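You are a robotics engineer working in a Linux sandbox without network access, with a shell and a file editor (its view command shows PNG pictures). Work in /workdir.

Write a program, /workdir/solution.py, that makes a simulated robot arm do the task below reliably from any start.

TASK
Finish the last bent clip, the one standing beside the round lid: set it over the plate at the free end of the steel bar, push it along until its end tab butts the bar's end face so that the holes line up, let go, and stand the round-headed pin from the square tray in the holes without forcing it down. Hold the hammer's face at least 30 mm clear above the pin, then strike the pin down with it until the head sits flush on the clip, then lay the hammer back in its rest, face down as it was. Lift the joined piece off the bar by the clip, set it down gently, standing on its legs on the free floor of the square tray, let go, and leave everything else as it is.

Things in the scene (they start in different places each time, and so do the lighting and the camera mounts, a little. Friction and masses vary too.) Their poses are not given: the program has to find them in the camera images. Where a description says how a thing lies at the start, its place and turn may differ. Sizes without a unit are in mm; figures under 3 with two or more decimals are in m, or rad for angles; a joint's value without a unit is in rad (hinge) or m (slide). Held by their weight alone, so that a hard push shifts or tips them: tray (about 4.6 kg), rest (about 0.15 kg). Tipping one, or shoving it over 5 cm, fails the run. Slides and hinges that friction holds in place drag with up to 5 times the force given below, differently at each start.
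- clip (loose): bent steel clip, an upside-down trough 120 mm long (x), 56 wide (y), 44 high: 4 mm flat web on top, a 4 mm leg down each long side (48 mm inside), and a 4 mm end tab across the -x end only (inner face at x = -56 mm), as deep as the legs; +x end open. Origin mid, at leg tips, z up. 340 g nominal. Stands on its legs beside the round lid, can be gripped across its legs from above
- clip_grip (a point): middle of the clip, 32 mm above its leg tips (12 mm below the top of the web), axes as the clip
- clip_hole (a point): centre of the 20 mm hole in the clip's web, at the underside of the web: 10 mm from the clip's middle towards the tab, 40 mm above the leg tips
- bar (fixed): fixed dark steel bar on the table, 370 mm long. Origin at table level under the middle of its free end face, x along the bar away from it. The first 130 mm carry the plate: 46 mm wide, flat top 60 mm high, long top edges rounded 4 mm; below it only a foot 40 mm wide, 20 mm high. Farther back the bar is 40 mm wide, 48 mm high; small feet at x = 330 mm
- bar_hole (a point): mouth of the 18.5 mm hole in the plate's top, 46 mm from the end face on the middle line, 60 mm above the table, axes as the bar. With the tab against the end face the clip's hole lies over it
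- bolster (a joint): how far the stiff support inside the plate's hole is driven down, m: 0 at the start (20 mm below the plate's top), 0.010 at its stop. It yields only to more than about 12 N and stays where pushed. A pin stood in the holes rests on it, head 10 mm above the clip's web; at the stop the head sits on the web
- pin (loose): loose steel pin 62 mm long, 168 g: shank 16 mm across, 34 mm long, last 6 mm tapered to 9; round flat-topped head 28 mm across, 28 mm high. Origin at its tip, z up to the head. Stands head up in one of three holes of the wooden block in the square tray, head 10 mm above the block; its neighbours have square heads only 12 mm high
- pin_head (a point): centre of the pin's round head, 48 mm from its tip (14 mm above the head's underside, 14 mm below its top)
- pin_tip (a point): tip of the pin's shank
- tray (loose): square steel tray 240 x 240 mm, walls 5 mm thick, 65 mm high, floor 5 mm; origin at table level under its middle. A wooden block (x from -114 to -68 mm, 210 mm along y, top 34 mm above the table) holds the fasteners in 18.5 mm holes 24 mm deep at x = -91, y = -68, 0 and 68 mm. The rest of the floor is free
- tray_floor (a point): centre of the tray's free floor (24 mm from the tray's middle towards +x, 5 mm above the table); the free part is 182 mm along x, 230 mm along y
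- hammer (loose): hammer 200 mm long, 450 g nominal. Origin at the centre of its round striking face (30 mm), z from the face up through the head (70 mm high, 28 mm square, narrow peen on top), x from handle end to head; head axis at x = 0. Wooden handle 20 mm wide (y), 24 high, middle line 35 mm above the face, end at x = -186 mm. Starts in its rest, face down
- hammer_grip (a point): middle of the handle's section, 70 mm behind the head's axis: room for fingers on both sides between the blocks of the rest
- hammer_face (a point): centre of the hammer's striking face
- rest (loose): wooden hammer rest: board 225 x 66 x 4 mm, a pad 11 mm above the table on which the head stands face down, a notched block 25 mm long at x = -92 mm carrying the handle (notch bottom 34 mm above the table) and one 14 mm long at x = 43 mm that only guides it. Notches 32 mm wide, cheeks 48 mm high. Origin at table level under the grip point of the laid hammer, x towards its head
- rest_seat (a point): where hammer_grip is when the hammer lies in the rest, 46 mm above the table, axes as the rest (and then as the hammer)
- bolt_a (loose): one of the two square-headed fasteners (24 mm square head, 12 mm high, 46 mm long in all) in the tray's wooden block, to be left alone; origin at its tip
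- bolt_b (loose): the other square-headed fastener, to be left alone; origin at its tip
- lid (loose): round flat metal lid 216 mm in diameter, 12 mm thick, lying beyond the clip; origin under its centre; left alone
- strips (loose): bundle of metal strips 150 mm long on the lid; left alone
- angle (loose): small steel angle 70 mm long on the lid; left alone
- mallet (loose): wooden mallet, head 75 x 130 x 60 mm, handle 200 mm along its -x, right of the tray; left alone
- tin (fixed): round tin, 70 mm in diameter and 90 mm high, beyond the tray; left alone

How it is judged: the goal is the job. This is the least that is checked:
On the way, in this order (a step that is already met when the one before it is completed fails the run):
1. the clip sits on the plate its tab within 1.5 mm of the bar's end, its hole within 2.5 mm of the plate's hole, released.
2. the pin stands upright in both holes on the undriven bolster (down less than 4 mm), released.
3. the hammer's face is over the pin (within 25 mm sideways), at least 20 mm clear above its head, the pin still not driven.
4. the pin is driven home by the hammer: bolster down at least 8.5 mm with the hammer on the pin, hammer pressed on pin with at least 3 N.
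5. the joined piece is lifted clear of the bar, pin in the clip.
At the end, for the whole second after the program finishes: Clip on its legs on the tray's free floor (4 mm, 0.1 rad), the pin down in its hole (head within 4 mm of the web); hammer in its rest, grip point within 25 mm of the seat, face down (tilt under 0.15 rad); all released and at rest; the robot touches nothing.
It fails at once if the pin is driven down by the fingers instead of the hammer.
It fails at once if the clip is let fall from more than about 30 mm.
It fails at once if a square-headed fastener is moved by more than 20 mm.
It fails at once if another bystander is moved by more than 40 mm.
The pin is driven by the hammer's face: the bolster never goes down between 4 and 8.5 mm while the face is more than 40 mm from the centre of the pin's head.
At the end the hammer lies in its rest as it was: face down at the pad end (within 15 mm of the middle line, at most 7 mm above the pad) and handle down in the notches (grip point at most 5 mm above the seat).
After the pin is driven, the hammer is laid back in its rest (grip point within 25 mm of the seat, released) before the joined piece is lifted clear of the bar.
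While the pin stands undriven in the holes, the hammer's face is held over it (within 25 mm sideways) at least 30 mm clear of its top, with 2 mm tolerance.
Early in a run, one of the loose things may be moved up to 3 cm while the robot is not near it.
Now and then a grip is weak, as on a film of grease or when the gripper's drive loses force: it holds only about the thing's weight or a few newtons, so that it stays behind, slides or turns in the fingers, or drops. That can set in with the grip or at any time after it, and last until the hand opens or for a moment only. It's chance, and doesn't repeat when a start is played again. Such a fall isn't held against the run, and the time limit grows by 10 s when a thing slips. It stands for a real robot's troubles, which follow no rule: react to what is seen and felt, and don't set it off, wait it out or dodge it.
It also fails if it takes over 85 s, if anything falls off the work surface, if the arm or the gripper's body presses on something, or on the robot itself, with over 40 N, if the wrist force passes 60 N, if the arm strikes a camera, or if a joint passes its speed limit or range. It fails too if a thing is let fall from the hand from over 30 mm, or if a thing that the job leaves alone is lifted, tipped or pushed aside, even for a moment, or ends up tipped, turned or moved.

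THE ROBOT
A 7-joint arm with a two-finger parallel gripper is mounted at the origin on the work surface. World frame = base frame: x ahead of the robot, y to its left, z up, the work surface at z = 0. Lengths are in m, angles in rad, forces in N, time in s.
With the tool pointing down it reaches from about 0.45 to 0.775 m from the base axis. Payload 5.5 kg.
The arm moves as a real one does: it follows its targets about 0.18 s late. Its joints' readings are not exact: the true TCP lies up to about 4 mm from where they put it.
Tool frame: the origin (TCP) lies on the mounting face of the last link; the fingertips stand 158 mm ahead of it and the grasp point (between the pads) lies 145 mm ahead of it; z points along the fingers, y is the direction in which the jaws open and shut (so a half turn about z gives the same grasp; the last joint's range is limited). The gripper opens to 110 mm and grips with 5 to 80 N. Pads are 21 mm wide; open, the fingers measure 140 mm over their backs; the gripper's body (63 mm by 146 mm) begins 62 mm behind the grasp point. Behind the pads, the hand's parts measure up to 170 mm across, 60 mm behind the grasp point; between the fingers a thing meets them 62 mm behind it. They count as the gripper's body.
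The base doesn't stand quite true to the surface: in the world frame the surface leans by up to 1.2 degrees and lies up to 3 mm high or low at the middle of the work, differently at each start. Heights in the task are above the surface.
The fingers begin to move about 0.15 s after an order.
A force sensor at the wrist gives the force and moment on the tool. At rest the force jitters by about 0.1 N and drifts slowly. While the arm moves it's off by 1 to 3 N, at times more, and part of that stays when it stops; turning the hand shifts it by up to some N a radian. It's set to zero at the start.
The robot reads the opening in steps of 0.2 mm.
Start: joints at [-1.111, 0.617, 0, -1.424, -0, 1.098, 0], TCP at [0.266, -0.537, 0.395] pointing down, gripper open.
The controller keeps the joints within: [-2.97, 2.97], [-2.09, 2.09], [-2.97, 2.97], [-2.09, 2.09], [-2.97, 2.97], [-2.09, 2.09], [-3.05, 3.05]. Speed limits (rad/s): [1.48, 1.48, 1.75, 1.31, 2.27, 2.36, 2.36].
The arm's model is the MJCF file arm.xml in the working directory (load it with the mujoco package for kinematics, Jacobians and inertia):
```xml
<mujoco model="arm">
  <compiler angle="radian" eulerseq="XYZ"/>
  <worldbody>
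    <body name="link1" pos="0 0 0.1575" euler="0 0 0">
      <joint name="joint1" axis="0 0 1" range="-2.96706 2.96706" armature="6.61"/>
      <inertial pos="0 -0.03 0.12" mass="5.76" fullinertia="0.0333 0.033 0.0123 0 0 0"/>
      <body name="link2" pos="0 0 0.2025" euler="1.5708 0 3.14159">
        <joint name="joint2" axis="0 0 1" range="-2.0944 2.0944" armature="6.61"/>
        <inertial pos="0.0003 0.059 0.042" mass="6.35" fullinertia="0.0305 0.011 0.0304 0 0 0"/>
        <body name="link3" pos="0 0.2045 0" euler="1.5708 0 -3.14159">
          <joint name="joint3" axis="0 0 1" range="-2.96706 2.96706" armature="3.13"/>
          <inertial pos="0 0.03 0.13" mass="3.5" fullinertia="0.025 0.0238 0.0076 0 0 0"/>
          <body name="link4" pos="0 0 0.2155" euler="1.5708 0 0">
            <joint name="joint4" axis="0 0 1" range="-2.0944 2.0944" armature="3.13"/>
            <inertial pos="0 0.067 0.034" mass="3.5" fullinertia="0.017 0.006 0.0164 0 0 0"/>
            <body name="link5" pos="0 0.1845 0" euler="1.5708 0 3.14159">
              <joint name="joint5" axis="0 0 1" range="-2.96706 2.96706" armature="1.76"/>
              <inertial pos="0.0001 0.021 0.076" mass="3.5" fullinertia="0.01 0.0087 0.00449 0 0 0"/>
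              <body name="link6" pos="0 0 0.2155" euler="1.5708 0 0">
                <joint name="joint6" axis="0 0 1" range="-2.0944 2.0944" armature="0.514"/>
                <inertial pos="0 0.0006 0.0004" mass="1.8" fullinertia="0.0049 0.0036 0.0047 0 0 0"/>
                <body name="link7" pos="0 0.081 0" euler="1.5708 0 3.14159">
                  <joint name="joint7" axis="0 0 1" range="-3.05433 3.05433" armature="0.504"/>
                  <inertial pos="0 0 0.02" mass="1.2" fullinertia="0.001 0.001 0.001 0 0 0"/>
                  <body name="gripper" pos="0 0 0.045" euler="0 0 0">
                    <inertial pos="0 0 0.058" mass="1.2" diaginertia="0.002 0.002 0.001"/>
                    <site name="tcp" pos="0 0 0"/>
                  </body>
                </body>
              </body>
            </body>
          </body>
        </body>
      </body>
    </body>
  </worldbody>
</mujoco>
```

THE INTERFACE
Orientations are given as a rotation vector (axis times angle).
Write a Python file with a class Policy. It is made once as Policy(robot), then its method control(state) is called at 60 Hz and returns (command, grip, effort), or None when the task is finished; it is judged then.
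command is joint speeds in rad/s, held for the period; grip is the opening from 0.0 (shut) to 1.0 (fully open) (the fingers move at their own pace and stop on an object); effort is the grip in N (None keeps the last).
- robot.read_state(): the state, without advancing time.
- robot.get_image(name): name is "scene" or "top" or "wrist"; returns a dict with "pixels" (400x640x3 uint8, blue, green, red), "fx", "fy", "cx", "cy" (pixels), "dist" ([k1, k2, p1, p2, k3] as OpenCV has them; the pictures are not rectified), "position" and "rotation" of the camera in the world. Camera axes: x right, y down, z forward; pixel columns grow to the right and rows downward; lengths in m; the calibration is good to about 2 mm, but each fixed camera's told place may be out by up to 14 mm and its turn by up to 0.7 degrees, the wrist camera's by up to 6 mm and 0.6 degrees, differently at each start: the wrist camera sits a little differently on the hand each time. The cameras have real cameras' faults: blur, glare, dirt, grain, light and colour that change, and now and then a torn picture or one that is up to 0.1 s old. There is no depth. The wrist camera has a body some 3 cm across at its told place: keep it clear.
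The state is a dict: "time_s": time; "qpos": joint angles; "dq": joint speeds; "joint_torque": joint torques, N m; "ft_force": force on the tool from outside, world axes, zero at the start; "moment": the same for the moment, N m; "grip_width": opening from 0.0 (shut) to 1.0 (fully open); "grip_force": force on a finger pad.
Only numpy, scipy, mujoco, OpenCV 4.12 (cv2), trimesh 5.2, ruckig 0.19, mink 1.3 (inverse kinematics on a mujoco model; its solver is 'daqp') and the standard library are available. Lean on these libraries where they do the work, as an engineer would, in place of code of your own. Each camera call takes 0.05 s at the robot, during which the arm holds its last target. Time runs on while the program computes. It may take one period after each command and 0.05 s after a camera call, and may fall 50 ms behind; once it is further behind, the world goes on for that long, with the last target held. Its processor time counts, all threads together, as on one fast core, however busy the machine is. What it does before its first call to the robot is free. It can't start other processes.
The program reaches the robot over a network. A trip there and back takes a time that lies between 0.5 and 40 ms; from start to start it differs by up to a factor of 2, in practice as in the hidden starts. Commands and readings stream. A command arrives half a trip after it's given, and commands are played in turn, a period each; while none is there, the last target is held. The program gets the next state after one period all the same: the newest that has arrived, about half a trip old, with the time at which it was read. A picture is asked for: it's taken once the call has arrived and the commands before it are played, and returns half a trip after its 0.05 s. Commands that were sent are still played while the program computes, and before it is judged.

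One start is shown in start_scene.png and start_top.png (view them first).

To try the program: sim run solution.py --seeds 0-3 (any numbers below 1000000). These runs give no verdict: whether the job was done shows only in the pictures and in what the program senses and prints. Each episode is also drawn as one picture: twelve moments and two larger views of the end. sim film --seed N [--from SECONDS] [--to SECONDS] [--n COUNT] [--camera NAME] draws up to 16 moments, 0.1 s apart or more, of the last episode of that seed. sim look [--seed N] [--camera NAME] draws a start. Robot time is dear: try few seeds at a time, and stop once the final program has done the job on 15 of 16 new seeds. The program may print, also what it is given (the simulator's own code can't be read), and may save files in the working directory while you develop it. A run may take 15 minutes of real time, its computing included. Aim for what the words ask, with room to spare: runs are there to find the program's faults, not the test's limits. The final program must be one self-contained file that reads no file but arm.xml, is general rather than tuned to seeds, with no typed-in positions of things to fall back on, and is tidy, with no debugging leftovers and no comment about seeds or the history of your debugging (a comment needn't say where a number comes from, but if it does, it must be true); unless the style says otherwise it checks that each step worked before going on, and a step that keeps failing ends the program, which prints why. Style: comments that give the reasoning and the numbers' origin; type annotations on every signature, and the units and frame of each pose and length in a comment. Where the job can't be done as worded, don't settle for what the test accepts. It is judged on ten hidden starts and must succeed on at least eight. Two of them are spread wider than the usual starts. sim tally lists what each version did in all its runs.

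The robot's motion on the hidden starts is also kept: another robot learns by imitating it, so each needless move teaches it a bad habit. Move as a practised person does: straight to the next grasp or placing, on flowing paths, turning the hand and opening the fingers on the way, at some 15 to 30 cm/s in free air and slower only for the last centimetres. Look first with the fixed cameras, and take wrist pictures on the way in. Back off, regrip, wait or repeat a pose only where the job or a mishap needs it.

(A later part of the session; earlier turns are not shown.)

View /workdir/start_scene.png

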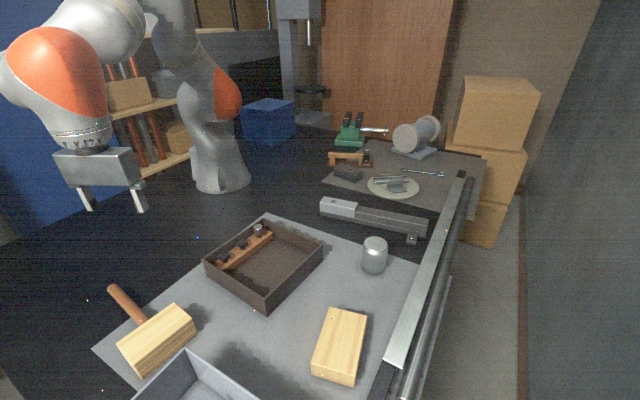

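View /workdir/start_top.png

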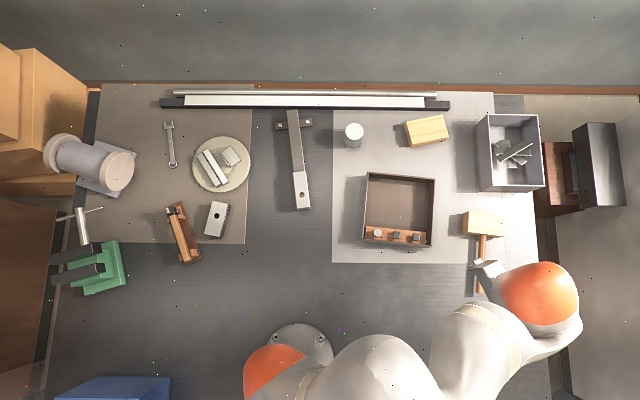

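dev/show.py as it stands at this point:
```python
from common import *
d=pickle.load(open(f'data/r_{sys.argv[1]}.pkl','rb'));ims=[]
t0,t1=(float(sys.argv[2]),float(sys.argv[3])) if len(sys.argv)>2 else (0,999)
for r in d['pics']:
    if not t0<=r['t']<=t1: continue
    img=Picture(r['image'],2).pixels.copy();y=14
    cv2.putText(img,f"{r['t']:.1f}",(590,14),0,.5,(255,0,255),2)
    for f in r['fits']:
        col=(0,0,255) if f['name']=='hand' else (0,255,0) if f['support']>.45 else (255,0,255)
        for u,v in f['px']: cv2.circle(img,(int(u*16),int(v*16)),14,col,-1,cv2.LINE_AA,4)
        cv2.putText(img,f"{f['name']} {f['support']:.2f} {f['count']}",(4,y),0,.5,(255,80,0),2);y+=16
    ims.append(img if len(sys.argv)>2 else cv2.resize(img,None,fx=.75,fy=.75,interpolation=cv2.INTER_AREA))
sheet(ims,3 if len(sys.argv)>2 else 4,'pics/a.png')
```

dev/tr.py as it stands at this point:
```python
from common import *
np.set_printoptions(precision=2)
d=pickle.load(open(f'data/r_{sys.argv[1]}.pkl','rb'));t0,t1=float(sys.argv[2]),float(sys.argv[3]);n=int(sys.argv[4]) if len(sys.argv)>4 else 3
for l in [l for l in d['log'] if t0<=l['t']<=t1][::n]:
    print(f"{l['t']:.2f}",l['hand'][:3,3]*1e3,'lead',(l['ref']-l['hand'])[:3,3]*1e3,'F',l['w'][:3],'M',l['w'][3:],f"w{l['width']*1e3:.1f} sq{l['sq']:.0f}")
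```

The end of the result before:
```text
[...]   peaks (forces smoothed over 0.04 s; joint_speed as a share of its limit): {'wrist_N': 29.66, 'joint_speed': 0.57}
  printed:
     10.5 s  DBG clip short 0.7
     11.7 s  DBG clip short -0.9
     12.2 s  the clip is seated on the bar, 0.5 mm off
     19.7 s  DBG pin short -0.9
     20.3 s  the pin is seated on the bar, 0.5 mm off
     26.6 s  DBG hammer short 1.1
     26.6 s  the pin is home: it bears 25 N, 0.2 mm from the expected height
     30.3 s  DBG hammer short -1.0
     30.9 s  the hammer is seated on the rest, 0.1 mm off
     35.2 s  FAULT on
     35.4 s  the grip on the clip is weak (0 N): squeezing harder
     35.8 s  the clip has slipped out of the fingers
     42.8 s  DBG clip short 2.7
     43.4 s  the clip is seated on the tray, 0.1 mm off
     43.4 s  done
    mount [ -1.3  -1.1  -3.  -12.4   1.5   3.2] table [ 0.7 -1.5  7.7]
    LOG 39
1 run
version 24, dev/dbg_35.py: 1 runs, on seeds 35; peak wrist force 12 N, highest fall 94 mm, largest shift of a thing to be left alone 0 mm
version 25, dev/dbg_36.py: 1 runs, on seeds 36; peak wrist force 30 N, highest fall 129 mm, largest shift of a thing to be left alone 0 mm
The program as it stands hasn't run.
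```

```bash
cd /workdir && python dev/show.py 38 25.5 33; python dev/tr.py 38 29.2 33 8 | cut -c1-135
```

View /workdir/pics/a.png

```text
29.21 [424.18 282.2   68.4 ] lead [ -0.2   -0.11 -24.45] F [1.24 0.36 0.02] M [-0.06  0.15 -0.02] w61.9 sq0
29.34 [424.02 282.11  51.78] lead [ -0.04  -0.02 -13.32] F [ 2.44  1.4  -1.05] M [-0.07  0.15 -0.  ] w61.9 sq0
29.48 [423.97 282.08  42.34] lead [ 0.01  0.01 -7.92] F [ 0.76  0.87 -0.79] M [-0.06  0.14 -0.01] w61.9 sq0
29.61 [423.95 282.07  36.88] lead [ 0.04  0.03 -2.67] F [ 0.31  1.03 -0.49] M [-0.06  0.16 -0.01] w61.9 sq0
29.74 [423.95 282.07  34.86] lead [ 0.03  0.02 -0.64] F [ 0.63  0.72 -0.11] M [-0.06  0.15 -0.01] w61.9 sq0
29.88 [423.97 282.09  34.37] lead [ 0.01  0.01 -0.15] F [0.71 0.73 0.08] M [-0.06  0.14 -0.01] w36.2 sq0
30.01 [423.99 282.06  34.28] lead [-0.01  0.03  0.87] F [ 0.01 -0.05  2.86] M [-0.21  0.19 -0.08] w19.5 sq80
30.14 [423.84 282.    34.85] lead [ 0.14  0.09 10.53] F [ 0.65  0.64 -5.58] M [-0.17  0.43 -0.01] w19.5 sq80
30.27 [423.7  281.91  41.29] lead [ 0.28  0.18 26.33] F [ 0.34  1.21 -6.69] M [-0.18  0.43 -0.  ] w19.5 sq80
30.48 [424.03 282.11  65.54] lead [ 0.1  -0.52 26.47] F [ 0.92  1.07 -5.73] M [-0.14  0.39 -0.01] w19.5 sq80
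30.61 [423.98 281.59  82.58] lead [ 2.33 -8.03 35.66] F [ 1.16  2.69 -6.36] M [-0.1   0.44  0.01] w19.5 sq80
30.74 [425.55 276.71 105.87] lead [  9.61 -22.09  39.03] F [-0.17  0.76 -5.16] M [-0.03  0.46  0.02] w19.5 sq80
30.88 [431.87 262.72 131.7 ] lead [ 16.13 -36.44  38.22] F [-0.17  1.41 -5.53] M [-0.    0.43  0.02] w19.5 sq80
31.01 [442.81 239.22 157.04] lead [ 16.88 -43.64  27.15] F [ 0.24  1.09 -3.27] M [-0.06  0.34  0.01] w19.5 sq80
31.14 [454.59 210.46 175.61] lead [ 14.71 -46.14  10.56] F [ 0.85  0.76 -3.13] M [-0.08  0.29 -0.01] w19.5 sq80
31.27 [464.88 179.81 183.39] lead [ 11.92 -47.16   2.4 ] F [ 1.26  1.73 -4.47] M [-0.09  0.27 -0.01] w19.5 sq80
31.41 [473.23 148.4  185.13] lead [  8.94 -47.7    0.65] F [ 0.6   0.7  -4.23] M [-0.09  0.26 -0.01] w19.5 sq80
31.54 [479.61 116.6  185.52] lead [  5.81 -47.97   0.27] F [ 0.1  -0.41 -4.87] M [-0.08  0.24 -0.01] w19.5 sq80
31.68 [483.91  84.59 185.61] lead [  2.63 -48.03   0.17] F [ 1.78  0.92 -6.06] M [-0.07  0.21 -0.01] w19.5 sq80
31.81 [486.08  52.51 185.63] lead [ -0.53 -47.88   0.15] F [ 1.37  1.63 -4.76] M [-0.06  0.2  -0.02] w19.5 sq80
32.01 [485.6    7.44 185.64] lead [ -3.11 -34.19   0.14] F [ 0.9  -1.6  -4.84] M [-0.25  0.18 -0.04] w19.5 sq80
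32.14 [483.72 -14.8  185.64] lead [ -5.66 -37.     0.14] F [ 0.76  1.7  -4.66] M [ 0.01  0.16 -0.02] w19.5 sq80
32.27 [480.19 -39.51 185.65] lead [ -6.07 -25.04   0.02] F [ 1.13 -1.75 -4.66] M [-0.15  0.15 -0.02] w19.5 sq80
32.48 [474.6  -61.5  185.22] lead [-2.4  -5.33 -1.84] F [-0.13  0.16 -3.33] M [-0.13  0.15 -0.03] w19.5 sq80
32.61 [472.85 -65.45 184.09] lead [-0.66 -1.37 -0.98] F [ 0.97  0.34 -4.67] M [-0.06  0.13 -0.02] w19.5 sq80
32.74 [472.21 -66.48 183.26] lead [-0.02 -0.34 -0.15] F [ 0.73  0.59 -4.7 ] M [-0.03  0.12 -0.02] w19.5 sq80
32.94 [472.05 -66.76 183.01] lead [ 0.14 -0.06  0.37] F [ 0.81  0.69 -4.62] M [-0.02  0.12 -0.02] w19.5 sq80
```

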